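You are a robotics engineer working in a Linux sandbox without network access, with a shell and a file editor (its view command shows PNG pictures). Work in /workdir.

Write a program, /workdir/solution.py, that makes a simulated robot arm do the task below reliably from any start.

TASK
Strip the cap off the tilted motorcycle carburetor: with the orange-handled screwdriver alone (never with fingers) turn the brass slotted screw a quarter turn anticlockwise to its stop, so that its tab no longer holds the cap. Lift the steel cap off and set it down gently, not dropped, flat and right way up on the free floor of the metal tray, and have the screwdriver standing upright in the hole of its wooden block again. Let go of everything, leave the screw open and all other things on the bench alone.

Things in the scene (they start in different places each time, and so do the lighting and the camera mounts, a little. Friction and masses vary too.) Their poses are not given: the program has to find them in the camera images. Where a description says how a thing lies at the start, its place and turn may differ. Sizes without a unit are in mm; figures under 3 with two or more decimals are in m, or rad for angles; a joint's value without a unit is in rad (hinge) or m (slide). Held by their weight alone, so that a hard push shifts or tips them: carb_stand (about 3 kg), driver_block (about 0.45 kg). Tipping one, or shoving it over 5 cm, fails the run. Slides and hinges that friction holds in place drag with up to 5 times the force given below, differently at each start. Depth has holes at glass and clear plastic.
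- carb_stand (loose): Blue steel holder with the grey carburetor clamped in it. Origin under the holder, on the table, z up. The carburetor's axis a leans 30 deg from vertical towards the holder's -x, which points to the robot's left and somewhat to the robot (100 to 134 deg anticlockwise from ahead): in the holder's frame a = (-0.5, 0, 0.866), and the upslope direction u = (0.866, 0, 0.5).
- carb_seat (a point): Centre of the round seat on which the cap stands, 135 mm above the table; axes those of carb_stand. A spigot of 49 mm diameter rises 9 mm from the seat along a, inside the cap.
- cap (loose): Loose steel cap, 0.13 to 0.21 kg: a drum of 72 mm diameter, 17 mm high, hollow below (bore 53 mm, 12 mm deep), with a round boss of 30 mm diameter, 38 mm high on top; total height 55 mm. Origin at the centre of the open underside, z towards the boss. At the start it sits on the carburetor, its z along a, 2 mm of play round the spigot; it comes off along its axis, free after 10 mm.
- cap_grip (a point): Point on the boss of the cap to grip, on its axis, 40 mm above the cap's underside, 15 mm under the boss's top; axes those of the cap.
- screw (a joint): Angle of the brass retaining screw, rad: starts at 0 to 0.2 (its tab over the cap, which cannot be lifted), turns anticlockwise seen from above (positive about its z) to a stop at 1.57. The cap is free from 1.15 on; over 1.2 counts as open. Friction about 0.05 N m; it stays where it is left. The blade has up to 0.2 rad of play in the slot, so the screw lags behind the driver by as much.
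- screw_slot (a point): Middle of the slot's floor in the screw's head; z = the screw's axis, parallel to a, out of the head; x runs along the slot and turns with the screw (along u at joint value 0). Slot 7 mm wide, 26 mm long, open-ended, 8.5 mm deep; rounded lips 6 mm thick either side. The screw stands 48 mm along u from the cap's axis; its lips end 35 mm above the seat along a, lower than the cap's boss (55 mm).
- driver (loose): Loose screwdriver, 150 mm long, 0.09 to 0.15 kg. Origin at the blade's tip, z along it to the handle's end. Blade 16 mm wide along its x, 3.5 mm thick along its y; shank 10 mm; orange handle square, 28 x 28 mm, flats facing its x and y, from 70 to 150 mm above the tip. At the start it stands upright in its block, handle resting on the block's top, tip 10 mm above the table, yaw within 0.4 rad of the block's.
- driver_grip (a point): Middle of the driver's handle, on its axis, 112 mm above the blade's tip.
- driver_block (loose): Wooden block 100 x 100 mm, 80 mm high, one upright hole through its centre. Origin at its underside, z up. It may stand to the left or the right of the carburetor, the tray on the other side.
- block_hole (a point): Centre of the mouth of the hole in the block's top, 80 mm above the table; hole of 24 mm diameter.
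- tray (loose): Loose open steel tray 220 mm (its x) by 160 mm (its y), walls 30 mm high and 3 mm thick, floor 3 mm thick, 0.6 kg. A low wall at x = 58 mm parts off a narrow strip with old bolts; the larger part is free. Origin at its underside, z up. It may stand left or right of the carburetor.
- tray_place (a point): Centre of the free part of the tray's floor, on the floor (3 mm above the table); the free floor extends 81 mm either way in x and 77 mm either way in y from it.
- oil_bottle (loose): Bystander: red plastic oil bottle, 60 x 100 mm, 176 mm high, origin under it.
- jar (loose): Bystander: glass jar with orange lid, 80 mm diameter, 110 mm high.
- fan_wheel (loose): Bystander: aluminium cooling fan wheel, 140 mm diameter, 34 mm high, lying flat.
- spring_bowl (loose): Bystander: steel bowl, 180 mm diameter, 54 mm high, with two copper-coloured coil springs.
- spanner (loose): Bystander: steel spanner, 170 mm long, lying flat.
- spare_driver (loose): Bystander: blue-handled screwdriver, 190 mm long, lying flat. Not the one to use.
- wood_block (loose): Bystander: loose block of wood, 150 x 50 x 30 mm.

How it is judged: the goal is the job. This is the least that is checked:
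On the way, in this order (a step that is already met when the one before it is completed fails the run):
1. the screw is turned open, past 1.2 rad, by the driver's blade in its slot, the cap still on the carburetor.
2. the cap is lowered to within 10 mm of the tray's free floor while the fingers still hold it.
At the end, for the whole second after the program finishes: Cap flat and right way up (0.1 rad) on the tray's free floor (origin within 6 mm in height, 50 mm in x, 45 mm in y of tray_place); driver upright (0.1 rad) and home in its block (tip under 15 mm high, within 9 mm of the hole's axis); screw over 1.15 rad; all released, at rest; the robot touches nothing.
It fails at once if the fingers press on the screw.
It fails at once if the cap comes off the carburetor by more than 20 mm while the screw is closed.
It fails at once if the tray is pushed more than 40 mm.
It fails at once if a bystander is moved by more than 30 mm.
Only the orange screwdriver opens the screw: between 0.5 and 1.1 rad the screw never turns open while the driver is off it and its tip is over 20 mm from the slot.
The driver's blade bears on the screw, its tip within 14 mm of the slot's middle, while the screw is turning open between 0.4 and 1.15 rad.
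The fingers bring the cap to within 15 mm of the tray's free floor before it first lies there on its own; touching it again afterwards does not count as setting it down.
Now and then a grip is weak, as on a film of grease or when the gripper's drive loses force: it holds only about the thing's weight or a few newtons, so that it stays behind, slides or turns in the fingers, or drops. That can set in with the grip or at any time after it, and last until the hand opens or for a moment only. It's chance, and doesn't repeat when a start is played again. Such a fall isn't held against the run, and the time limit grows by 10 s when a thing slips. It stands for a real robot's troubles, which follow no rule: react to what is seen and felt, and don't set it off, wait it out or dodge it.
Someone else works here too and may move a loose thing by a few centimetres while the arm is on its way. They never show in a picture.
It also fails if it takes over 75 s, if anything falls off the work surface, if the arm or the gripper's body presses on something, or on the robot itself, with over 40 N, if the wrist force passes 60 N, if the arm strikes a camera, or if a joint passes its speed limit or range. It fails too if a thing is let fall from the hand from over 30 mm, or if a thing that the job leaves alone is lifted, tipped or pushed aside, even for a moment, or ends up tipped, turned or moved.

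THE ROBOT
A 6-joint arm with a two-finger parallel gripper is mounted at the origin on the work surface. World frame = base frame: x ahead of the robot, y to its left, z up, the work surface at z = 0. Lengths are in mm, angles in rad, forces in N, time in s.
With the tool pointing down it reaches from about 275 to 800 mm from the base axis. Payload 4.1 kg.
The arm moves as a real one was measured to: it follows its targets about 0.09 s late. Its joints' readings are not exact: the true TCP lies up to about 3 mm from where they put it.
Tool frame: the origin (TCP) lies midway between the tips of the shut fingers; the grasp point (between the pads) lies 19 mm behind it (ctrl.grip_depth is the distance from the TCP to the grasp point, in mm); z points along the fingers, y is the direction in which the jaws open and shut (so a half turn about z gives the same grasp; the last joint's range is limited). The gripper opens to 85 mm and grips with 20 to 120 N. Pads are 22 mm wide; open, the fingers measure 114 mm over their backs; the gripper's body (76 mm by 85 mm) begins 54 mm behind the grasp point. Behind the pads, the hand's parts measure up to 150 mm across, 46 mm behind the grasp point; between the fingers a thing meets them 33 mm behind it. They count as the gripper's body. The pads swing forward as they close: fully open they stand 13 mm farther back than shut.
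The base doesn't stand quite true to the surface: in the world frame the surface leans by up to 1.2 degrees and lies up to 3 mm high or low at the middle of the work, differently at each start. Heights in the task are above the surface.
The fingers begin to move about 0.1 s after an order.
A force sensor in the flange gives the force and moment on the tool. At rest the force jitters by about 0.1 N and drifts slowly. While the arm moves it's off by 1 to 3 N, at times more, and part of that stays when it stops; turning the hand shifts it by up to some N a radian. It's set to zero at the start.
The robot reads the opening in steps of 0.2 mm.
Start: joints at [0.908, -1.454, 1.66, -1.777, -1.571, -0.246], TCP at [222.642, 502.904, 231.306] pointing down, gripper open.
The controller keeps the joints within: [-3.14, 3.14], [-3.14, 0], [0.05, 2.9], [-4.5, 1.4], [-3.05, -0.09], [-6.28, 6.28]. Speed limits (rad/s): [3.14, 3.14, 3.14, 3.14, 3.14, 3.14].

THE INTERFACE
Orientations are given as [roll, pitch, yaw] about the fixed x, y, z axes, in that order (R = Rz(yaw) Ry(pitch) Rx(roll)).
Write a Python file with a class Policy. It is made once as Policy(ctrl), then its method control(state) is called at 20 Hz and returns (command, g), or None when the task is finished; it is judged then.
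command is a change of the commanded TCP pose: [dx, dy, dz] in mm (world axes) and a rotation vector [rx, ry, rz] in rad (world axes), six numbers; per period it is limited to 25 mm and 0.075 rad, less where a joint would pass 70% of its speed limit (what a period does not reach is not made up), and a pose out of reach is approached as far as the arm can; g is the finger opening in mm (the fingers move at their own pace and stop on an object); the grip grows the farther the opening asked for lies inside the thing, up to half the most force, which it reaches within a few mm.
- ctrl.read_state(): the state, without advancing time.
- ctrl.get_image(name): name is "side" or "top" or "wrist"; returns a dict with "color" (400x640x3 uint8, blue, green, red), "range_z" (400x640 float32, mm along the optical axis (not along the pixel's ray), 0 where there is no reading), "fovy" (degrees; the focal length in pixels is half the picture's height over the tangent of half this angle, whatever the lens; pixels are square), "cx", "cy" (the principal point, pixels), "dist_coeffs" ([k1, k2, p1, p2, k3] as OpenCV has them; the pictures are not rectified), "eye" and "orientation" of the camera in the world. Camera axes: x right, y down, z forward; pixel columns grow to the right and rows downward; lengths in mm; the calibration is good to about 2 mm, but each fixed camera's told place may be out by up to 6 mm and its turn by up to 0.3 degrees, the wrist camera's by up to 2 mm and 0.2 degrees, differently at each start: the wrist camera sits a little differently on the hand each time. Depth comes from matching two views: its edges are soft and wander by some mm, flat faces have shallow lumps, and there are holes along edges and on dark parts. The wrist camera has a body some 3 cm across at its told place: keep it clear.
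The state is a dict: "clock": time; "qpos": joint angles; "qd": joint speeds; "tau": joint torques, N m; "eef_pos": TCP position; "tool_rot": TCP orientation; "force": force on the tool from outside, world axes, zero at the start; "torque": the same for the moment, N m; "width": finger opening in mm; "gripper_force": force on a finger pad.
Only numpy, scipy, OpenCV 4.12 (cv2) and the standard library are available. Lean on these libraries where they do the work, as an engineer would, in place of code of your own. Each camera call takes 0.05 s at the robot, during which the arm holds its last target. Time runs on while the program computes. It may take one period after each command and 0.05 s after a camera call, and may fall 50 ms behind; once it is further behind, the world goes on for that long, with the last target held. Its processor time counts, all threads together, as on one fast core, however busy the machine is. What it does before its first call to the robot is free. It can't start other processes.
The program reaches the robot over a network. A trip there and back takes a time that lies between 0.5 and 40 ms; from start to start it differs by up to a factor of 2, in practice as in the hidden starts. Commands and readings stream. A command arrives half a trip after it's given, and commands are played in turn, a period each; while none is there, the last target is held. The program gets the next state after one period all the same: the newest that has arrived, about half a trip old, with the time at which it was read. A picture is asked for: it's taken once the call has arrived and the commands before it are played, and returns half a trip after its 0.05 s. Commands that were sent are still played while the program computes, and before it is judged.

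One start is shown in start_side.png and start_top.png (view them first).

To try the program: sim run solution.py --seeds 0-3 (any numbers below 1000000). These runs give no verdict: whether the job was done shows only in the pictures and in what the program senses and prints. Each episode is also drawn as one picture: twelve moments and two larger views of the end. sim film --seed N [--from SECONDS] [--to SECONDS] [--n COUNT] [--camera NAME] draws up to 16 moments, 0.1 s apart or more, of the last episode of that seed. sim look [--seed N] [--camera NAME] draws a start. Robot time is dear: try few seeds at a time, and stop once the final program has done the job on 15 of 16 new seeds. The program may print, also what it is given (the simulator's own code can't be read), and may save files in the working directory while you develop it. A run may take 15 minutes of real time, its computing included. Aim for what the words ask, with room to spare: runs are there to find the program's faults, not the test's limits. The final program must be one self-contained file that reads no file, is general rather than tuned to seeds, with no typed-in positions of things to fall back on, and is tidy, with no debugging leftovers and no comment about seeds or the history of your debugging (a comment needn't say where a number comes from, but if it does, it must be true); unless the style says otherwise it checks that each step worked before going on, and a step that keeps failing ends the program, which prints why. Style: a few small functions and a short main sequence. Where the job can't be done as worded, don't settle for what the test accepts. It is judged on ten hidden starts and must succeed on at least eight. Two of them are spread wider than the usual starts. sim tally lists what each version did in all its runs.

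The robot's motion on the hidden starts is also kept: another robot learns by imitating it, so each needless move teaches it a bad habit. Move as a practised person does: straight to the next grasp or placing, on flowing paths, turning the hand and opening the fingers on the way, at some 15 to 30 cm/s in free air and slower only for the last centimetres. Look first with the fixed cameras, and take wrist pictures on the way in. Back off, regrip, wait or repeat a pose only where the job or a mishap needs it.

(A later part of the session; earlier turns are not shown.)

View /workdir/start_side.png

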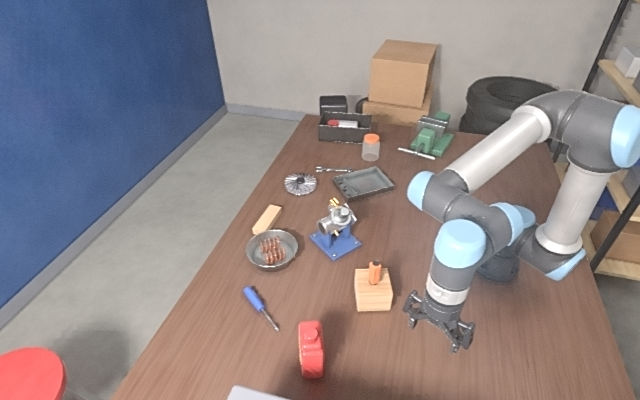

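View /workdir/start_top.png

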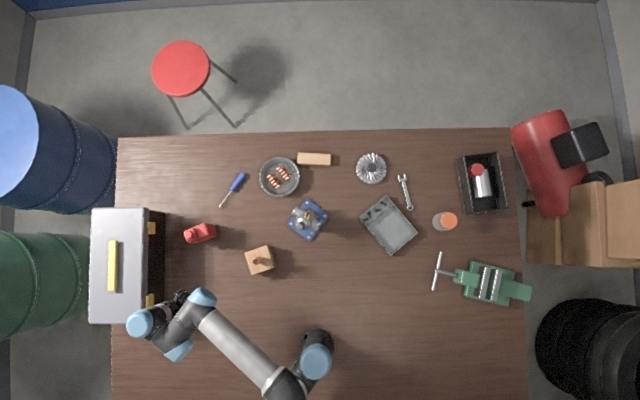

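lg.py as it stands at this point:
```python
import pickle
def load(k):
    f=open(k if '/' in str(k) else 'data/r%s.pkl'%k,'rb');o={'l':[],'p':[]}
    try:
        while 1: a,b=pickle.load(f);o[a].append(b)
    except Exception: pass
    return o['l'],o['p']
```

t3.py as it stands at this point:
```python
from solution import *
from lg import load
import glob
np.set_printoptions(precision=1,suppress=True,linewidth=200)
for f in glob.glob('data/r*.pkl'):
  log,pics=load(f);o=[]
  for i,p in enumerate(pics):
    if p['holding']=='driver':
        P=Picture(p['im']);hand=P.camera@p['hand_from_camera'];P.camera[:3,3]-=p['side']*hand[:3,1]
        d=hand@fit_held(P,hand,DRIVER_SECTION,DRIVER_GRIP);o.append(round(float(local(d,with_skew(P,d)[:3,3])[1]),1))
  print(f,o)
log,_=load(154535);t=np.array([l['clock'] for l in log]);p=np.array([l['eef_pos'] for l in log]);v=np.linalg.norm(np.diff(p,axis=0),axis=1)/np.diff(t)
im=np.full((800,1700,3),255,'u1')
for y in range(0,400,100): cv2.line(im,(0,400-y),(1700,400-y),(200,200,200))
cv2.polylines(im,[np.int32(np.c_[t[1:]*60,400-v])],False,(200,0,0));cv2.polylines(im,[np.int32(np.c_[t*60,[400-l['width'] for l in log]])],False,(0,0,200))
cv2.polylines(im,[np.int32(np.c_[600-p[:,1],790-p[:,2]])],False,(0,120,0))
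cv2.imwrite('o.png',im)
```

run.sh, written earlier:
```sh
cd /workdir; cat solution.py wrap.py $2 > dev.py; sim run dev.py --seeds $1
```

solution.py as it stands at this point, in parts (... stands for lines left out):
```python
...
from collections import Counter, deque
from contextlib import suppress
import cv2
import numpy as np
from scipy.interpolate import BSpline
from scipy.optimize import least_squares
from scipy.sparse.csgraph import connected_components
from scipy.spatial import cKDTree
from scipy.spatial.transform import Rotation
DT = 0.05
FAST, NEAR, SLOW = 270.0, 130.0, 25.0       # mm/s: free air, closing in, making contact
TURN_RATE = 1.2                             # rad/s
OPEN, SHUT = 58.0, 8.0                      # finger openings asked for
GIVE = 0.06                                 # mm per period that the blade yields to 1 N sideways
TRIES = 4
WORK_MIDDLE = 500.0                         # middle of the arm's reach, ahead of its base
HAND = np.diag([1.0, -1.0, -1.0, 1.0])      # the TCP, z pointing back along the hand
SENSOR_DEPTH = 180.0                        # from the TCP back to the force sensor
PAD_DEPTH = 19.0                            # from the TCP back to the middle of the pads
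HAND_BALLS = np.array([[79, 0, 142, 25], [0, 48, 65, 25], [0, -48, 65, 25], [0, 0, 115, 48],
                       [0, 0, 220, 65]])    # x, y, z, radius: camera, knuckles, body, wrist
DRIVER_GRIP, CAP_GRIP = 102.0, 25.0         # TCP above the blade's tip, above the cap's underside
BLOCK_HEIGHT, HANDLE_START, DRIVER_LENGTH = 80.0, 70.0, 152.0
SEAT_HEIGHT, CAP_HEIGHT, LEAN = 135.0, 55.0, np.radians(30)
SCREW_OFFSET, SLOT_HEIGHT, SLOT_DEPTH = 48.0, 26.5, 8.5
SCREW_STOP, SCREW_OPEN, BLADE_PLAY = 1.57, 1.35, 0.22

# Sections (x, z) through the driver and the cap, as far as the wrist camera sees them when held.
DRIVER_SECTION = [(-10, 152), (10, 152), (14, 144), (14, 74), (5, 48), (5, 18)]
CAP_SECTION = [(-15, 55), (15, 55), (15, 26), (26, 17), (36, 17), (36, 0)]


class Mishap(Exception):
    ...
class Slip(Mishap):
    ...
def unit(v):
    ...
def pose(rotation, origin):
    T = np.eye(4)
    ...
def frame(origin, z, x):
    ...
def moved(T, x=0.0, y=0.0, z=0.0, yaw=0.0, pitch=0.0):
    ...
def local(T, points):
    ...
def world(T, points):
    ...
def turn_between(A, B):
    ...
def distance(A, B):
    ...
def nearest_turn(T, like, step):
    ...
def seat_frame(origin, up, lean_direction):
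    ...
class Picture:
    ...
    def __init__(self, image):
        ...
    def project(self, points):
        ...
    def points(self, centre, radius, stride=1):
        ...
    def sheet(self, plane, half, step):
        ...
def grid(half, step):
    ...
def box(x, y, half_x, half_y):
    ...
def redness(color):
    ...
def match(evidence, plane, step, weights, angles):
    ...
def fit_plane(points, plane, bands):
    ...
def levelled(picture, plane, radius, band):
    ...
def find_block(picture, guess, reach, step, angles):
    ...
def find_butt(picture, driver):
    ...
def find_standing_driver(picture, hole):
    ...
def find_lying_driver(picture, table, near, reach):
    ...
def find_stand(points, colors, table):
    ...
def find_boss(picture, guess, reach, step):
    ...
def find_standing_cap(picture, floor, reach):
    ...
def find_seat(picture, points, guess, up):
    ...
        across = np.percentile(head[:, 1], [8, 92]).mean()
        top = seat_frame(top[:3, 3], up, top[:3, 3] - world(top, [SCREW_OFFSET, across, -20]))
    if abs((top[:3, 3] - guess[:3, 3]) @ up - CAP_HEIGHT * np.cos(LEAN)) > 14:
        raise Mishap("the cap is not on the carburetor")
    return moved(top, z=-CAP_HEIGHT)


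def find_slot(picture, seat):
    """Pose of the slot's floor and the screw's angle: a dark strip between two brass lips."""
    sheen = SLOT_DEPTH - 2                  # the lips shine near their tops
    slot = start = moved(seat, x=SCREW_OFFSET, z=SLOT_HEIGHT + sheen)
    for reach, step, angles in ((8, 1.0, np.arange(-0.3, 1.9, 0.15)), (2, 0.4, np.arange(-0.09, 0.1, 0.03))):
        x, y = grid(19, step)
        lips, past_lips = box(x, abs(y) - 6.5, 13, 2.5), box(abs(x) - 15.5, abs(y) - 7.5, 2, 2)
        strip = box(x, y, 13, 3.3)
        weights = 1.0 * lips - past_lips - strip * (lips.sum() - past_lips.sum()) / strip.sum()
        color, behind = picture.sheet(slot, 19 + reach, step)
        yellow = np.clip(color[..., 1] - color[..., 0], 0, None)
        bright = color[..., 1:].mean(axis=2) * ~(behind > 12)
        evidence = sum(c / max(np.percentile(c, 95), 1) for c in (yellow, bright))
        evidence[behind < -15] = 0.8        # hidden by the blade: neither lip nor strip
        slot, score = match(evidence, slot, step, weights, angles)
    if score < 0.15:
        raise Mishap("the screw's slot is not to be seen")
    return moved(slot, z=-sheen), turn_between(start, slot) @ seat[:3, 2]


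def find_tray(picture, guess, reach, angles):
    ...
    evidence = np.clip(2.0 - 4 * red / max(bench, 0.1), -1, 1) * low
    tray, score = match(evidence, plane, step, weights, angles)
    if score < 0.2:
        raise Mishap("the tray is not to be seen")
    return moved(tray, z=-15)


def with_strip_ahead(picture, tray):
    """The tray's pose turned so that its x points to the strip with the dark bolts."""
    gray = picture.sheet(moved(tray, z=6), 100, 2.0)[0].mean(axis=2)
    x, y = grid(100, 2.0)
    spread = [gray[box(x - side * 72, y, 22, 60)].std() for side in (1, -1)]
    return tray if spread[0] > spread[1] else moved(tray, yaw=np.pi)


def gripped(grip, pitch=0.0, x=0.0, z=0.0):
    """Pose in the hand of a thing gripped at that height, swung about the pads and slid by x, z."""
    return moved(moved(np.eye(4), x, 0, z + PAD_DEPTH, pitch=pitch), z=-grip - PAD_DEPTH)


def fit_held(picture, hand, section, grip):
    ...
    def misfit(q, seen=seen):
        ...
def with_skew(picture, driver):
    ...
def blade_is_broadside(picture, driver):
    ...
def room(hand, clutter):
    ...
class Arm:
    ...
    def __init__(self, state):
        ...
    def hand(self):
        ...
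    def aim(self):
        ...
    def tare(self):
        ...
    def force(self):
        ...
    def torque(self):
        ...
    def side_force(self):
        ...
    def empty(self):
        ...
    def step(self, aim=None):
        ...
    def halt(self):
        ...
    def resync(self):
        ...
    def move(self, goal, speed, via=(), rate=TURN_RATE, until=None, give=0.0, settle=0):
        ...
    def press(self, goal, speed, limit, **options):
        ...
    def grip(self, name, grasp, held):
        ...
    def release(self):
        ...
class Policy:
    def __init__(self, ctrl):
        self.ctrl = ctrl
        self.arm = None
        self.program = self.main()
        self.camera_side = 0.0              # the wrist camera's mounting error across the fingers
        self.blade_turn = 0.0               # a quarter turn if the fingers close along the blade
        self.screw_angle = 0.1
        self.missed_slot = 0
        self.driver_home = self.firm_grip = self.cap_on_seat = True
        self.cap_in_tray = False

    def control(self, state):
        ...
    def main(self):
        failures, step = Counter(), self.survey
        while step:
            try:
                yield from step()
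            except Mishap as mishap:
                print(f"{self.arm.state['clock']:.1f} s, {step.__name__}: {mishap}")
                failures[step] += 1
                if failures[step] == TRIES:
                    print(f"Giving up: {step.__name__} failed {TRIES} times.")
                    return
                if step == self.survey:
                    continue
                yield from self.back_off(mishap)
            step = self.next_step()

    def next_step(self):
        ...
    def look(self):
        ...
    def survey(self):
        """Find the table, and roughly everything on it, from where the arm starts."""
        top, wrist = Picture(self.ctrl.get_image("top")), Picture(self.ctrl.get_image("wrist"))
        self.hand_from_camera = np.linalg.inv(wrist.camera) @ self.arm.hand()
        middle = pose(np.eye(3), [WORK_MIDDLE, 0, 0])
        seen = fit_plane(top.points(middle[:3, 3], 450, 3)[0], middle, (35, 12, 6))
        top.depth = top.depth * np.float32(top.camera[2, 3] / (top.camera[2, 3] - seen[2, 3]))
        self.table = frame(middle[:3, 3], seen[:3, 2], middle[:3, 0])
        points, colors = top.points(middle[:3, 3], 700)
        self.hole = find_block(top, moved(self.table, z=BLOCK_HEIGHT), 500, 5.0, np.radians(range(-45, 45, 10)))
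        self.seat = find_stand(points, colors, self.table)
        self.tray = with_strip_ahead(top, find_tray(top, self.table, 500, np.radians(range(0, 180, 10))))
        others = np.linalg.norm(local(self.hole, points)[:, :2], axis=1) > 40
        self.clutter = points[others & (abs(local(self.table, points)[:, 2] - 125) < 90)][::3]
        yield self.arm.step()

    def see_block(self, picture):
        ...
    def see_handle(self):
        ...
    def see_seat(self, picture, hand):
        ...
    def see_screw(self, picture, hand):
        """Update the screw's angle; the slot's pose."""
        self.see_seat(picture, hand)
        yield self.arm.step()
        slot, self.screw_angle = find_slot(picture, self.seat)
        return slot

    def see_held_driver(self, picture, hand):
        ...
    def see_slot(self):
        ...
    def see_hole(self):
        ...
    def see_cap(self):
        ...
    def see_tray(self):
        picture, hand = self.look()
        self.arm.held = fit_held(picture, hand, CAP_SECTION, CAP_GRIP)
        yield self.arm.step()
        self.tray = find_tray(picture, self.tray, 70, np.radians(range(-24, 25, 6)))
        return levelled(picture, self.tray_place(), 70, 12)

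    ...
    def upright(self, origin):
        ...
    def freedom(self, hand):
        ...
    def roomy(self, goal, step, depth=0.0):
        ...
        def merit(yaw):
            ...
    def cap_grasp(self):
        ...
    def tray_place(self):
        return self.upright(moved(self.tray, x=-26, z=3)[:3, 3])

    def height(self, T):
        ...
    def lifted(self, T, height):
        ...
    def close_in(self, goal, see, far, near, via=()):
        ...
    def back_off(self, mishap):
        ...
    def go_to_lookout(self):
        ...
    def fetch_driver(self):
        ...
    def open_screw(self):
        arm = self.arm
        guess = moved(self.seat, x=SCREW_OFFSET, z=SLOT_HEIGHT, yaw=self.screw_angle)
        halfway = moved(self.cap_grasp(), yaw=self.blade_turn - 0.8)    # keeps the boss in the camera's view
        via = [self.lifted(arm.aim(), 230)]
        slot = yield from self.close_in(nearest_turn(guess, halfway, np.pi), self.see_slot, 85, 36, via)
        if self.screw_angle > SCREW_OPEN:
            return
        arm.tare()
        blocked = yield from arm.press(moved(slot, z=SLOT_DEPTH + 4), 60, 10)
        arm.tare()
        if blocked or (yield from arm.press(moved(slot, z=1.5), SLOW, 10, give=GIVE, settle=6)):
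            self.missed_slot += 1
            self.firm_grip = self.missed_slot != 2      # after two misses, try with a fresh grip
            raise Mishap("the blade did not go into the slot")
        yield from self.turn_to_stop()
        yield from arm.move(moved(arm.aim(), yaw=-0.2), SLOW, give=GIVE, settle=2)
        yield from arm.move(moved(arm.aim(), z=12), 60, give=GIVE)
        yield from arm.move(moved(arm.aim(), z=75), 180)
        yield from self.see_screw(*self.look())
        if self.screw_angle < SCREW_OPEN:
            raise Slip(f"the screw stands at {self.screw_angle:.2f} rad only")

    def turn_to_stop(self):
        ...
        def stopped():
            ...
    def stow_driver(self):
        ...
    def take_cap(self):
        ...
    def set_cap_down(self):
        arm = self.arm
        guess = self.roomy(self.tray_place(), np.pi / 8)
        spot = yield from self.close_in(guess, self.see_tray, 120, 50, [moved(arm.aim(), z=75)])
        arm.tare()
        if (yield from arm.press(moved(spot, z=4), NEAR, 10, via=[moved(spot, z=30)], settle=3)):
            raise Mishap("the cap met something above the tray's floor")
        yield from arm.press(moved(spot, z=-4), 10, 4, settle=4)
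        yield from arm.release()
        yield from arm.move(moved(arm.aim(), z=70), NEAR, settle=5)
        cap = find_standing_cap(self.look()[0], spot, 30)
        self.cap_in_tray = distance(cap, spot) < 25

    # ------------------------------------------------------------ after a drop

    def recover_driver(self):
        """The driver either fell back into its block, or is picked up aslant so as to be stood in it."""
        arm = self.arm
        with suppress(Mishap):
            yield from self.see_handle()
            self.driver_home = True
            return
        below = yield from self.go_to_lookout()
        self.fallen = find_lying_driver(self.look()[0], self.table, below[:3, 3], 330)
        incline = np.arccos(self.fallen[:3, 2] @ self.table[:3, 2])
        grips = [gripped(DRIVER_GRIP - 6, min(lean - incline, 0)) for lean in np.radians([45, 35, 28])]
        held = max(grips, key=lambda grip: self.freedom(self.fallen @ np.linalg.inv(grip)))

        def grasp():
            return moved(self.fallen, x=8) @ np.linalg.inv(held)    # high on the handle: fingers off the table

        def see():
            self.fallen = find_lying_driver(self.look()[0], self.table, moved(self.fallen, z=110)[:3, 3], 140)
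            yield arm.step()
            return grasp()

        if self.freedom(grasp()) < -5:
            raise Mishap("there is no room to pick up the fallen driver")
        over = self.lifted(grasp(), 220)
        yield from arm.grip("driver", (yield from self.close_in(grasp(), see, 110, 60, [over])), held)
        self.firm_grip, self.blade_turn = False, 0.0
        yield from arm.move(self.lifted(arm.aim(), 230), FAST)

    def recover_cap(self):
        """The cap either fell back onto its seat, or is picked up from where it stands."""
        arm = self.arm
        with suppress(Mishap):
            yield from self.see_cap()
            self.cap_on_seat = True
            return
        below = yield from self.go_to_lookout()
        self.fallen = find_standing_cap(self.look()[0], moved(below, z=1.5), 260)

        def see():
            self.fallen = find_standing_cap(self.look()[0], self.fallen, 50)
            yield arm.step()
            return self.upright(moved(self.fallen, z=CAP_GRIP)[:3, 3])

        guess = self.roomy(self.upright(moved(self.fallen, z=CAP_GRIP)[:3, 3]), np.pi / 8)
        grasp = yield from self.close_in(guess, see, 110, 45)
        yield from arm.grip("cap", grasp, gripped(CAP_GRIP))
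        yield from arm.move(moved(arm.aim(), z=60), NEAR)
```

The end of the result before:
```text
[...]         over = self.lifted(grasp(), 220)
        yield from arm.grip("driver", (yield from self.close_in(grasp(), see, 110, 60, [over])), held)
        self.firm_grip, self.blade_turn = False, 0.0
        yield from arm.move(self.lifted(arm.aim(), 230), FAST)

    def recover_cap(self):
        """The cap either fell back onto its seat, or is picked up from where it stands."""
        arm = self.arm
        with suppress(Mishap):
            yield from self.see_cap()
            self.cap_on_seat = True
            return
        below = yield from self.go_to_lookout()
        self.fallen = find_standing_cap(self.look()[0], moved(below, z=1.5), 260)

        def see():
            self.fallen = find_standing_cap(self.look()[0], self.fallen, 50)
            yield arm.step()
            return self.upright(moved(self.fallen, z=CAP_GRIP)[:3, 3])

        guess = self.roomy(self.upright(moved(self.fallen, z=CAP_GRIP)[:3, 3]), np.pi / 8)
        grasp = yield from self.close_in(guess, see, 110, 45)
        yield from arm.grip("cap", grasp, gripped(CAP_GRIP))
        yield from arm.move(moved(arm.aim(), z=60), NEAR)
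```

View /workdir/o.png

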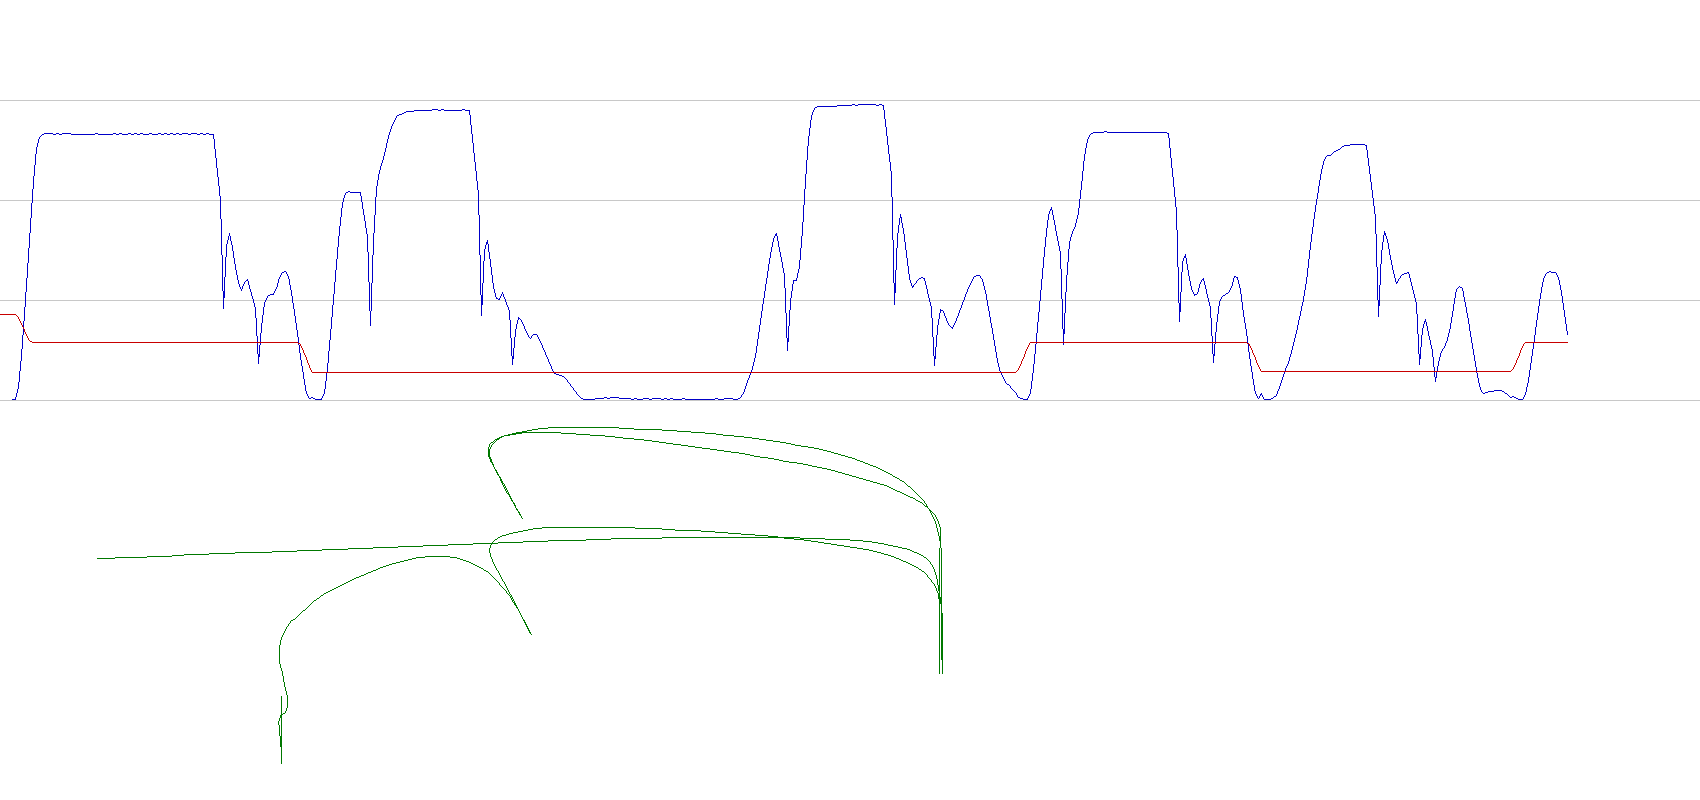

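```bash
cd /workdir; cat > t3.py <<'E'
from solution import *
from lg import load
import glob,pickle
np.set_printoptions(precision=2,suppress=True,linewidth=200)
x,y=grid(100,2.)
for f in glob.glob('data/r*.pkl'):
  log,pics=load(f);top=Picture(pics[0]['im']);tr=pics[2]['tray'];g=top.sheet(moved(tr,z=6),100,2.)[0].mean(2)
  print(f,'top',[g[box(x-s*72,y,22,60)].std().round(1) for s in(1,-1)])
  for i,p in enumerate(pics[:-1]):
    if p['where'][-1]=='see_tray':
        P=Picture(p['im']);T=pics[i+1]['tray'];fl=levelled(P,moved(T,z=3),70,12);b=P.sheet(fl,100,2.)[1]
        o=[]
        for s in(1,-1):
            k=b[box(x-s*68,y,22,55)];k=k[abs(k)<30];o.append((len(k),round(float(np.mean(k<-4)),2) if len(k) else None))
        print('    ',T[:3,3],o)
# clearance of the carried cap from the screw and carburetor, tray close by in any direction
up=np.array([0,0,1.]);seat=seat_frame([560,0,135],up,np.array([np.cos(2.04),np.sin(2.04),0]))
ang=np.linspace(0,6.28,40);obs=np.vstack([np.c_[48+15*np.cos(ang),15*np.sin(ang),0*ang+35],np.c_[25*np.cos(ang),25*np.sin(ang),0*ang+9],np.c_[28*np.cos(ang),0*ang+72,-30+28*np.sin(ang)],np.c_[35*np.cos(ang),0*ang-62,-30+35*np.sin(ang)]]);obs=world(seat,obs)
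for d in(170,230,350):
  o=[]
  for a in np.radians([90,130,-130,-110,-90,-70]):
    H=moved(seat,z=25+46,yaw=np.pi);st=dict(tool_rot=Rotation.from_matrix((H@HAND)[:3,:3]).as_euler('xyz'),eef_pos=H[:3,3],force=np.zeros(3),torque=np.zeros(3),width=28,qpos=np.zeros(6))
    arm=Arm(st);arm.held=gripped(25);goal=frame([560+d*np.cos(a),d*np.sin(a),3],up,H[:3,0]);m=1e9
    for _ in arm.move(moved(goal,z=120),FAST,[moved(arm.aim(),z=75),moved(goal,z=155)],settle=6):
        st['eef_pos']=arm.sent[:3,3];st['tool_rot']=Rotation.from_matrix((arm.sent@HAND)[:3,:3]).as_euler('xyz')
        q=local(arm.sent@arm.held,obs);m=min(m,np.hypot(np.maximum(np.hypot(q[:,0],q[:,1])-36,0),np.maximum(-q[:,2],0)).min())
    o.append(round(m))
  print(d,o)
E
python3 t3.py
```

```text
data/r152950.pkl top [np.float32(22.7), np.float32(15.4)]
     [365.   424.92   8.2 ] [(1256, 0.35), (1257, 0.0)]
data/r153703.pkl top [np.float32(38.6), np.float32(8.9)]
     [390.01 330.     1.5 ] [(1217, 0.23), (397, 0.13)]
data/r154535.pkl top [np.float32(35.4), np.float32(20.9)]
     [551.34 331.33  -2.49] [(1255, 0.15), (804, 0.04)]
     [543.84 344.32  -2.49] [(1258, 0.23), (63, 0.14)]
     [546.34 339.99  -2.49] [(1261, 0.21), (87, 0.21)]
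data/r153586.pkl top [np.float32(38.5), np.float32(17.1)]
data/r153951.pkl top [np.float32(30.0), np.float32(22.2)]
     [467.51 374.33   0.54] [(42, 0.24), (1256, 0.0)]
     [467.51 374.33   0.54] [(18, 0.5), (1260, 0.0)]
data/r152247.pkl top [np.float32(24.7), np.float32(15.6)]
170 [13, 13, 13, 13, 0, 0]
230 [13, 13, 13, 13, 5, 0]
350 [13, 13, 13, 13, 12, 2]
```

```bash
cd /workdir; python3 - <<'E'
s=open('solution.py').read()
def rep(a,b):
    global s
    assert s.count(a)==1,(s.count(a),a)
    s=s.replace(a,b)
a=s.index("def with_strip_ahead(");b=s.index("def gripped(")
s=s[:a]+'''def strip_by_shade(picture, tray):
    """The tray's pose turned so that its x points to the end that dark bolts make blotchy."""
    gray = picture.sheet(moved(tray, z=6), 96, 2.0)[0].mean(axis=2)
    x, y = grid(96, 2.0)
    ahead, behind = (gray[abs(y[:, 0]) < 52][:, end * x[0] > 64].std(axis=0).mean() for end in (1, -1))
    return tray if ahead > behind else moved(tray, yaw=np.pi)


def strip_by_relief(picture, tray):
    """The tray's pose, turned round if the parting wall and the bolts are seen at its other end."""
    _, behind = picture.sheet(levelled(picture, moved(tray, z=3), 70, 12), 96, 2.0)
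    x, y = grid(96, 2.0)
    relief = []
    for end in (1, -1):
        gaps = behind[box(x - end * 68, y, 22, 55)]
        seen = np.mean(abs(gaps) < 30)
        relief.append((np.mean((gaps < -4) & (gaps > -30)) - 0.09 * seen) * seen)
    return moved(tray, yaw=np.pi) if relief[1] > relief[0] + 0.04 else tray


'''+s[b:]
rep("with_strip_ahead(top, find_tray(top, self.table, 500, np.radians(range(0, 180, 10))))","strip_by_shade(top, find_tray(top, self.table, 500, np.radians(range(0, 180, 6))))")
rep('''        self.tray = find_tray(picture, self.tray, 70, np.radians(range(-24, 25, 6)))
''','''        tray = strip_by_relief(picture, find_tray(picture, self.tray, 70, np.radians(range(-24, 25, 6))))
        if distance(moved(tray, x=TRAY_PLACE), moved(self.tray, x=TRAY_PLACE)) > 16:
            self.tray = tray                # the floor is wide: small differences are not worth a swerve
''')
rep("x=-26, z=3","x=TRAY_PLACE, z=3")
rep("SCREW_STOP, SCREW_OPEN","TRAY_PLACE = -26.0                          # middle of the free floor along the tray's x\nSCREW_STOP, SCREW_OPEN")
rep('''        spot = yield from self.close_in(guess, self.see_tray, 120, 50, [moved(arm.aim(), z=75)])
''','''        via = [moved(arm.aim(), z=55)]
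        if local(self.seat, guess[:3, 3])[0] > -40:                 # the tray lies beyond the screw
            via.append(self.lifted(pose(np.eye(3), 0.3 * via[0][:3, 3] + 0.7 * guess[:3, 3]), 250))
        spot = yield from self.close_in(guess, self.see_tray, 120, 50, via)
''')
rep("moved(spot, z=4), NEAR, 10,","moved(spot, z=4), 100, 10,")
rep('''        if (yield from arm.press(moved(hole, z=-5), 50 if self.firm_grip else SLOW, 10, via=[moved(hole, z=10)])) or \\
                (yield from arm.press(moved(hole, z=8 - HANDLE_START), NEAR, 10)):
''','''        speed = 50 if self.firm_grip else SLOW
        blocked = yield from arm.press(moved(hole, z=-5), speed, 10, via=[moved(hole, z=10)])
        if blocked or (yield from arm.press(moved(hole, z=8 - HANDLE_START), NEAR, 10)):
''')
rep("def find_slot(picture, seat):","def find_slot(picture, seat, widest):")
rep("np.arange(-0.3, 1.9, 0.15)","np.arange(-0.15, widest, 0.15)")
rep("find_slot(picture, self.seat)","find_slot(picture, self.seat, 1.9 if self.turned else 0.4)")
rep('''        self.cap_in_tray = False
''','''        self.turned = self.cap_in_tray = False
''')
rep('''        yield from self.turn_to_stop()
''','''        self.turned = True
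        yield from self.turn_to_stop()
''')
rep('''        failures, step = Counter(), self.survey
        while step:
''','''        failures, step = Counter(), self.survey
        while step:
''')
rep('''                if step == self.survey:
                    continue
''','''                if step == self.survey:
                    continue                # nothing has moved yet: just look again
''')
open('solution.py','w').write(s)
t=open('t3.py').read()
t=t.replace("print(f,'top',[g[box(x-s*72,y,22,60)].std().round(1) for s in(1,-1)])","print(f,[g[abs(y[:,0])<52][:,(e*x[0]>64)&(e*x[0]<97)].std(0).mean().round(1) for e in(1,-1)])")
t=t.replace("print('    ',T[:3,3],o)","print('    ',o,strip_by_relief(P,T)[:3,0]@T[:3,0]>0,strip_by_relief(P,moved(T,yaw=np.pi))[:3,0]@T[:3,0]>0)")
t=t.replace("    for _ in arm.move(moved(goal,z=120),FAST,[moved(arm.aim(),z=75),moved(goal,z=155)]","""    via=[moved(arm.aim(),z=55)]
    if local(seat,goal[:3,3])[0]>-40: via.append(pose(np.eye(3),np.r_[(.3*via[0][:3,3]+.7*goal[:3,3])[:2],250]))
    for _ in arm.move(moved(goal,z=120),FAST,via+[moved(goal,z=155)]""").replace("90,130,-130,-110,-90,-70","90,130,170,-170,-150,-130,-110,-90,-70")
open('t3.py','w').write(t)
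E
python3 t3.py
```

```text
data/r152950.pkl [np.float32(17.4), np.float32(8.4)]
     [(1256, 0.35), (1257, 0.0)] True True
data/r153703.pkl [np.float32(26.9), np.float32(8.5)]
     [(1217, 0.23), (397, 0.13)] True True
data/r154535.pkl [np.float32(31.5), np.float32(11.2)]
     [(1255, 0.15), (804, 0.04)] True True
     [(1258, 0.23), (63, 0.14)] True True
     [(1261, 0.21), (87, 0.21)] True True
data/r153586.pkl [np.float32(35.7), np.float32(5.9)]
data/r153951.pkl [np.float32(22.5), np.float32(10.8)]
     [(42, 0.24), (1256, 0.0)] True True
     [(18, 0.5), (1260, 0.0)] True True
data/r152247.pkl [np.float32(24.6), np.float32(6.2)]
170 [13, 13, 13, 13, 13, 13, 13, 13, 13]
230 [13, 13, 13, 13, 13, 13, 13, 13, 13]
350 [13, 13, 13, 13, 13, 13, 13, 13, 13]
```

```bash
cd /workdir; python3 - <<'E'
s=open('solution.py').read()
def rep(a,b):
    global s
    assert s.count(a)==1,(s.count(a),a)
    s=s.replace(a,b)
rep('''        if local(self.seat, guess[:3, 3])[0] > -40:                 # the tray lies beyond the screw
''','''        if local(self.seat, guess[:3, 3])[0] > -40 and distance(arm.aim(), guess) > 150:    # over the screw
''')
rep('''        grasp = yield from self.close_in(guess, see, 110, 45)
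        yield from arm.grip("cap", grasp, gripped(CAP_GRIP))
        yield from arm.move(moved(arm.aim(), z=60), NEAR)
''','''        yield from self.pick_up("cap", guess, see, gripped(CAP_GRIP))
        in_tray = distance(self.fallen, self.tray_place()) < 100
        yield from arm.move(self.lifted(arm.aim(), 60 if in_tray else 210), FAST)
''')
rep('''        if self.freedom(grasp()) < -5:
            raise Mishap("there is no room to pick up the fallen driver")
        over = self.lifted(grasp(), 220)
        yield from arm.grip("driver", (yield from self.close_in(grasp(), see, 110, 60, [over])), held)
''','''        yield from self.pick_up("driver", grasp(), see, held)
''')
rep('''    def recover_driver(self):''','''    def pick_up(self, name, grasp, see, held):
        if self.freedom(grasp) < -5:
            raise Mishap(f"there is no room to pick up the fallen {name}")
        grasp = yield from self.close_in(grasp, see, 110, 55, [self.lifted(grasp, 220)])
        yield from self.arm.grip(name, grasp, held)

    def recover_driver(self):''')
open('solution.py','w').write(s)
E
cat > sm.py <<'E'
from solution import *
from lg import load
import glob
np.set_printoptions(precision=1,suppress=True,linewidth=200)
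ims=[]
for f in sorted(glob.glob('data/r*.pkl')):
  log,pics=load(f);ph={}
  for l in log:
    if l['at']: ph.setdefault(l['at'][0].split(':')[0],[]).append(np.linalg.norm(l['force']))
  jumps=[(k,i,round(distance(a[k],b[k]))) for i,(a,b) in enumerate(zip(pics[2:],pics[3:]),2) for k in('hole','seat','tray') if distance(a[k],b[k])>14]
  print(f[6:12],len(pics),{k[:5]:round(float(max(v))) for k,v in ph.items()},'minforce',round(min(l['gripper_force'] for l in log if l['held'][2,3]<-5)),jumps,'yaw',np.unwrap([l['tool_rot'][2] for l in log]).max().round(1))
  c=pics[-1]['im']['color'].copy();cv2.putText(c,f[6:12],(5,25),0,1,(0,255,0),2);ims.append(cv2.resize(c,None,fx=.6,fy=.6,interpolation=cv2.INTER_AREA))
while len(ims)%4: ims.append(ims[0]*0)
cv2.imwrite('o.png',np.vstack([np.hstack(ims[i:i+4]) for i in range(0,len(ims),4)]))
E
rm data/r*.pkl; bash run.sh 10-19 | grep -v drawn; python3 sm.py
```

View /workdir/o.png

```text
seed 10: ran (24.12 s, 0.12 s of it while the program computed)
  peaks (forces smoothed over 0.04 s; joint_speed as a share of its limit): {'wrist_N': 12.58, 'joint_speed': 0.32}
  printed:
    log 155284
    end: screw 1.59 side 1.25 blade 1.6 True True
seed 11: ran (29.99 s)
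  peaks (forces smoothed over 0.04 s; joint_speed as a share of its limit): {'wrist_N': 8.85, 'joint_speed': 0.32}
  printed:
    log 154562
    19.9 s, set_cap_down: the cap has slipped out of the fingers
    end: screw 1.56 side -0.50 blade 1.6 True True
seed 12: ran (25.29 s)
  peaks (forces smoothed over 0.04 s; joint_speed as a share of its limit): {'wrist_N': 11.75, 'joint_speed': 0.32}
  printed:
    log 153118
    end: screw 1.56 side 0.00 blade 1.6 True True
seed 13: ran (25.78 s)
  peaks (forces smoothed over 0.04 s; joint_speed as a share of its limit): {'wrist_N': 9.05, 'joint_speed': 0.32}
  printed:
    log 154768
    end: screw 1.56 side -1.25 blade 1.6 True True
seed 14: ran (23.78 s, 0.07 s of it while the program computed)
  peaks (forces smoothed over 0.04 s; joint_speed as a share of its limit): {'wrist_N': 9.86, 'joint_speed': 0.32}
  printed:
    log 153507
    end: screw 1.59 side -0.50 blade 1.6 True True
seed 15: ran (24.82 s)
  peaks (forces smoothed over 0.04 s; joint_speed as a share of its limit): {'wrist_N': 11.51, 'joint_speed': 0.43}
  printed:
    log 154129
    end: screw 1.59 side 1.75 blade 0.0 True True
seed 16: ran (25.41 s)
  peaks (forces smoothed over 0.04 s; joint_speed as a share of its limit): {'wrist_N': 9.45, 'joint_speed': 0.37}
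  printed:
    log 154475
    end: screw 1.56 side 0.50 blade 1.6 True True
seed 17: ran (23.99 s, 0.05 s of it while the program computed)
  peaks (forces smoothed over 0.04 s; joint_speed as a share of its limit): {'wrist_N': 10.79, 'joint_speed': 0.34}
  printed:
    log 152983
    end: screw 1.59 side 0.25 blade 1.6 True True
seed 18: ran (25.08 s, 0.05 s of it while the program computed)
  peaks (forces smoothed over 0.04 s; joint_speed as a share of its limit): {'wrist_N': 10.89, 'joint_speed': 0.32}
  printed:
    log 154133
    end: screw 1.59 side -0.25 blade 1.6 True True
seed 19: ran (23.68 s)
  peaks (forces smoothed over 0.04 s; joint_speed as a share of its limit): {'wrist_N': 10.58, 'joint_speed': 0.39}
  printed:
    log 153629
    end: screw 1.56 side 1.00 blade 1.6 True True
10 run
152983 16 {'surve': 0, 'fetch': 3, 'open_': 4, 'stow_': 7, 'take_': 3, 'set_c': 13} minforce 59 [] yaw 2.6
153118 16 {'surve': 0, 'fetch': 16, 'open_': 5, 'stow_': 3, 'take_': 5, 'set_c': 14} minforce 7 [] yaw 2.6
153507 16 {'surve': 0, 'fetch': 14, 'open_': 5, 'stow_': 4, 'take_': 4, 'set_c': 11} minforce 9 [] yaw 2.8
153629 16 {'surve': 0, 'fetch': 19, 'open_': 6, 'stow_': 5, 'take_': 4, 'set_c': 12} minforce 59 [] yaw 2.3
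154129 16 {'surve': 0, 'fetch': 15, 'open_': 4, 'stow_': 5, 'take_': 7, 'set_c': 14} minforce 59 [] yaw 3.5
154133 16 {'surve': 0, 'fetch': 3, 'open_': 5, 'stow_': 4, 'take_': 4, 'set_c': 12} minforce 56 [] yaw 1.9
154475 16 {'surve': 0, 'fetch': 4, 'open_': 5, 'stow_': 4, 'take_': 17, 'set_c': 9} minforce 58 [] yaw 2.4
154562 19 {'surve': 0, 'fetch': 4, 'open_': 6, 'stow_': 3, 'take_': 20, 'set_c': 9, 'back_': 3, 'recov': 2} minforce 0 [] yaw 1.7
154768 16 {'surve': 0, 'fetch': 8, 'open_': 6, 'stow_': 4, 'take_': 19, 'set_c': 9} minforce 57 [] yaw 2.2
155284 16 {'surve': 0, 'fetch': 19, 'open_': 5, 'stow_': 4, 'take_': 5, 'set_c': 14} minforce 59 [] yaw 2.8
```

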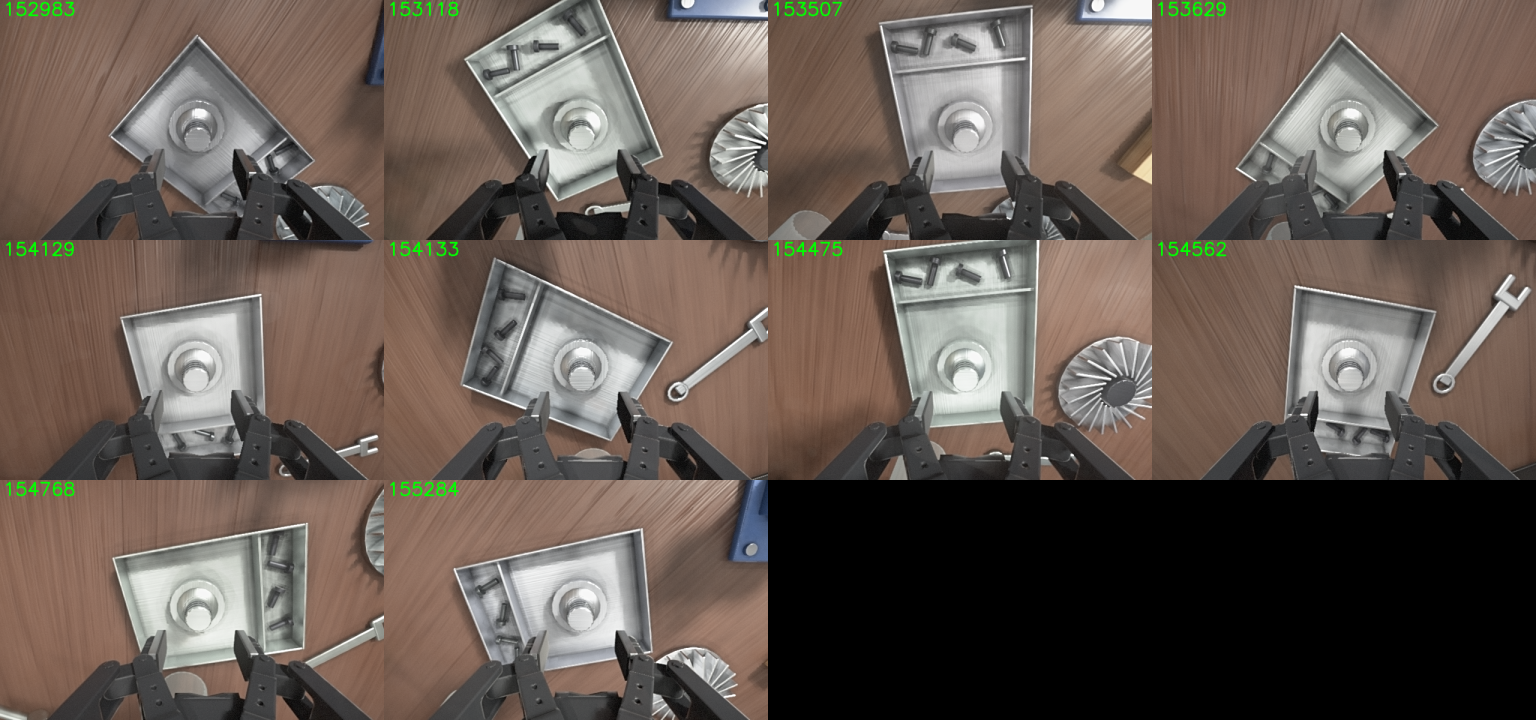

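```bash
cd /workdir; python3 - <<'E'
from lg import load
import numpy as np,subprocess
for k in(153629,154768,153118,153507,154562):
    log,pics=load(k)
    if k in(153629,154768): t=max(log,key=lambda l:np.linalg.norm(l['force']))['clock'];a=(t-.15,t+.2,1)
    else:
        w=[l['clock'] for l in log if l['held'][2,3]<-5 and l['gripper_force']<40];print(k,'weak',w[0],w[-1],len(w));a=(w[0]-.2,w[-1]+.3,2) if k!=154562 else (18.7,23.5,4)
        print([p['held'][:3,3].round(1).tolist() for p in pics if p['holding']])
    print(k);print(subprocess.run(['python3','tr.py',str(k),*map(str,a)],capture_output=True,text=True).stdout)
E
sim tally | tail -4
```

```text
153629
3.03 [397.2 212.  114.1] 1.38 F [ 0.1 -1.  -0.1] M [-0.    0.01  0.01] w49.8 g0 0ms fetch_driver:772 grip:538
3.08 [397.2 212.  113.7] 1.38 F [-0.1 -0.5  0.3] M [ 0.   -0.01  0.01] w42.3 g0 0ms fetch_driver:772 grip:538
3.13 [397.3 212.  113.6] 1.38 F [ 0.1 -0.4  0.6] M [ 0.01 -0.   -0.01] w34.9 g0 0ms fetch_driver:772 grip:538
3.18 [397.4 212.  113.6] 1.38 F [-1.3  5.2 19.4] M [1.46 0.46 0.06] w27.5 g40 0ms fetch_driver:772 grip:538
3.23 [397.5 212.  113.7] 1.38 F [ 0.4 -0.2  2.5] M [ 0.02 -0.03  0.01] w27.4 g59 0ms fetch_driver:772 grip:538
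3.28 [397.5 212.  113.7] 1.38 F [ 0.1 -0.1  2.3] M [ 0.02 -0.03 -0.  ] w27.4 g59 0ms fetch_driver:774 move:522
3.33 [397.5 212.  113.7] 1.38 F [ 0.4 -0.1  2.1] M [ 0.03 -0.03  0.01] w27.4 g59 0ms fetch_driver:774 move:522
3.38 [397.3 212.  113.9] 1.38 F [ 0.  -0.1 -2. ] M [ 0.    0.   -0.02] w27.4 g59 0ms fetch_driver:774 move:522

154768
18.64 [633.5 -71.6 157.5] 1.66 F [ 0.3 -0.9  1. ] M [-0.02  0.02  0.01] w51.0 g0 0ms take_cap:843 grip:538
18.69 [633.6 -71.9 157. ] 1.66 F [ 0.3 -0.8  0.4] M [-0.02  0.02  0.  ] w43.5 g0 0ms take_cap:843 grip:538
18.74 [633.6 -72.  156.9] 1.66 F [ 0.2 -0.5  0.8] M [-0.02  0.01  0.01] w36.0 g0 0ms take_cap:843 grip:538
18.79 [633.7 -72.  157. ] 1.66 F [ 1.9  3.9 18.5] M [ 1.39 -0.35 -0.  ] w28.9 g42 0ms take_cap:843 grip:538
18.84 [633.8 -71.9 157.2] 1.66 F [ 1.  -0.6  3.4] M [ 0.   -0.08  0.01] w28.4 g59 0ms take_cap:843 grip:538
18.89 [633.8 -71.8 157.2] 1.66 F [ 0.5 -0.6  4. ] M [ 0.01 -0.11  0.01] w28.4 g59 0ms take_cap:843 grip:538
18.94 [633.8 -71.8 157.2] 1.66 F [ 0.5 -0.9  3.9] M [ 0.   -0.09  0.02] w28.4 g59 0ms take_cap:844 press:527

153118 weak 18.8083 18.9083 3
[[0.0, 0.0, -102.0], [-1.8, 0.0, -102.3], [-1.9, -0.0, -102.3], [-1.5, -0.0, -102.3], [-1.5, -0.0, -102.3], [-1.8, -0.0, -102.4], [0.0, 0.0, -25.0], [-1.0, 0.0, -27.6]]
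153118
18.61 [539.1 -15.8 157.4] 2.09 F [-0.5 -0.   4.5] M [ 0.04 -0.02  0.02] w28.4 g59 1ms take_cap:843 grip:538
18.71 [539.1 -15.8 157.4] 2.09 F [-0.  -0.3  4.3] M [ 0.03 -0.02  0.01] w28.4 g59 0ms take_cap:844 press:527
18.81 [538.8 -15.6 157.5] 2.09 F [-0.4 -1.  -1. ] M [-0.2   0.05  0.02] w29.1 g31 0ms take_cap:844 press:527
18.91 [538.3 -14.9 159. ] 2.09 F [-0.1 -0.7  0.2] M [-0.17  0.01  0.02] w29.8 g7 0ms take_cap:844 press:527
19.01 [537.4 -13.5 161.7] 2.09 F [ 0.  -1.7 -1.5] M [-0.21  0.06 -0.  ] w28.2 g61 0ms take_cap:846 move:522
19.11 [536.1 -11.2 166.1] 2.09 F [ 0.6 -0.9 -1. ] M [-0.13 -0.01 -0.01] w28.2 g61 0ms take_cap:846 move:522
19.21 [534.   -7.7 172.6] 2.09 F [ 2.4 -1.3 -0.6] M [ 0.02 -0.26 -0.01] w28.2 g61 5ms set_cap_down:855 close_in:733

153507 weak 4.175 4.225 2
[[0.0, 0.0, -102.0], [-1.4, 0.0, -102.3], [-0.3, 0.0, -107.3], [-0.3, 0.0, -107.5], [-0.3, 0.0, -107.5], [-0.3, 0.0, -107.5], [0.0, 0.0, -25.0], [-2.5, 0.0, -25.4]]
153507
3.98 [450.1 342.3 227.7] 1.51 F [-0.7 -0.1  2.2] M [-0.   -0.03  0.01] w27.7 g58 0ms open_screw:789 close_in:733
4.08 [449.  341.9 237.8] 1.50 F [ 0.1 -0.9 -3.8] M [-0.02 -0.04 -0.01] w27.2 g69 0ms open_screw:789 close_in:733
4.17 [448.6 341.2 259.6] 1.48 F [-1.1  0.9 -1.7] M [ 0.02 -0.07  0.01] w27.9 g12 0ms open_screw:789 close_in:733
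4.28 [448.6 337.3 282.9] 1.44 F [-0.1  0.4 -0.3] M [ 0.12 -0.11  0.02] w27.4 g64 0ms open_screw:789 close_in:733
4.38 [450.3 328.7 304.7] 1.38 F [ 1.4  1.1 -1.3] M [ 0.25 -0.16  0.  ] w27.4 g65 0ms open_screw:789 close_in:733
4.47 [454.6 315.2 322.5] 1.32 F [ 0.4  0.5 -0.1] M [ 0.32 -0.15  0.  ] w27.4 g65 0ms open_screw:789 close_in:733

154562 weak 19.2083 19.8083 13
[[0.0, 0.0, -102.0], [-1.2, -0.0, -102.5], [-1.2, 0.0, -102.5], [-1.4, 0.0, -102.5], [-1.4, 0.0, -102.5], [-1.5, 0.0, -102.7], [0.0, 0.0, -25.0], [-0.9, 0.0, -25.3]]
154562
18.81 [658.8 -82.5 154.9] 1.23 F [0.2 0.  1.1] M [-0.03  0.04  0.01] w51.0 g0 0ms take_cap:843 grip:538
19.01 [658.9 -82.7 154.5] 1.23 F [0.2 0.1 4.3] M [-0.06 -0.    0.01] w28.6 g59 0ms take_cap:843 grip:538
19.21 [658.9 -82.6 154.6] 1.23 F [0.7 0.2 2.1] M [ 0.08  0.01 -0.01] w29.1 g31 0ms take_cap:844 press:527
19.41 [659.2 -81.2 157.1] 1.23 F [0.5 0.2 0.7] M [-0.01  0.03  0.  ] w29.8 g5 0ms take_cap:846 move:522
19.61 [660.8 -76.4 165.9] 1.23 F [-0.2 -1.   0.5] M [-0.09  0.04 -0.02] w29.8 g4 0ms take_cap:846 move:522
19.81 [663.7 -66.5 184.4] 1.23 F [ 1.2 -1.4 -0.2] M [-0.06 -0.04 -0.01] w23.5 g0 1ms set_cap_down:855 close_in:733
20.01 [660.7 -64.8 216.9] 1.23 F [ 0.4 -0.6  1.9] M [-0.01  0.08 -0.01] w8.5 g0 0ms back_off:751 release:551
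20.21 [652.9 -74.9 236.1] 1.23 F [-1.2 -0.1  1.8] M [-0.    0.31 -0.01] w37.6 g0 0ms back_off:751 release:551
20.41 [652.1 -75.4 237.1] 1.23 F [ 0.2 -0.8  0.2] M [-0.04  0.14 -0.01] w58.0 g0 0ms back_off:754 move:522
20.61 [653.  -72.9 242.6] 1.23 F [-0.6 -0.3  0.8] M [-0.02  0.15  0.  ] w58.0 g0 0ms back_off:754 move:522
20.81 [653.4 -71.5 245.5] 1.23 F [-0.3  0.1  1.3] M [-0.04  0.14 -0.02] w58.0 g0 0ms back_off:754 move:522
21.10 [653.5 -71.3 245.5] 1.23 F [-0.3  0.5  0.5] M [-0.03  0.2   0.01] w58.0 g0 0ms take_cap:842 close_in:733
21.30 [660.6 -57.9 252.1] 1.23 F [-0.7 -1.1  1.3] M [-0.    0.23  0.01] w58.0 g0 34ms take_cap:842 close_in:736
21.59 [672.8 -37.8 250.2] 1.22 F [0.1 0.3 2. ] M [-0.05  0.01 -0.01] w58.0 g0 0ms take_cap:842 close_in:739
21.79 [672.6 -42.7 230. ] 1.22 F [ 0.1 -0.2  1.9] M [-0.04  0.01 -0.01] w58.0 g0 0ms take_cap:842 close_in:739
22.09 [668.4 -55.9 206.6] 1.21 F [ 0.2 -0.3  2.1] M [ 0.02  0.02 -0.  ] w58.0 g0 0ms take_cap:843 grip:533
22.29 [665.7 -64.4 191. ] 1.21 F [1.1 0.1 0.3] M [ 0.03  0.   -0.01] w58.0 g0 0ms take_cap:843 grip:533
22.49 [662. -75. 171.] 1.22 F [ 0.4 -0.1 -0.2] M [ 0.03  0.03 -0.01] w58.0 g0 0ms take_cap:843 grip:533
22.69 [659.2 -82.8 156.5] 1.22 F [-0.  -0.3  0. ] M [ 0.01  0.   -0.02] w57.5 g0 0ms take_cap:843 grip:538
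22.89 [659.  -83.8 154.7] 1.22 F [ 0.6  1.3 15.8] M [ 0.79  0.06 -0.02] w28.9 g43 0ms take_cap:843 grip:538
23.09 [659.1 -83.7 154.9] 1.22 F [-0.1 -1.2  3. ] M [ 0.06 -0.03  0.01] w28.6 g59 1ms take_cap:844 press:527
23.29 [659.2 -82.9 156.2] 1.22 F [ 0.3 -0.3 -1.5] M [ 0.01 -0.1  -0.01] w28.6 g59 0ms take_cap:844 press:527
23.49 [660.4 -79.  163.2] 1.22 F [ 1.1  0.2 -1.2] M [ 0.03 -0.19 -0.01] w28.6 g59 0ms take_cap:846 move:522

version 11, dev.py: 2 runs, on seeds 7-8; peak wrist force 62 N, highest fall 58 mm, largest shift of a thing to be left alone 0 mm
version 12, dev.py: 1 runs, on seeds 9; peak wrist force 6 N, highest fall 0 mm, largest shift of a thing to be left alone 0 mm
version 13, dev.py: 10 runs, on seeds 10-19; peak wrist force 13 N, highest fall 0 mm, largest shift of a thing to be left alone 0 mm
The program as it stands hasn't run.
```

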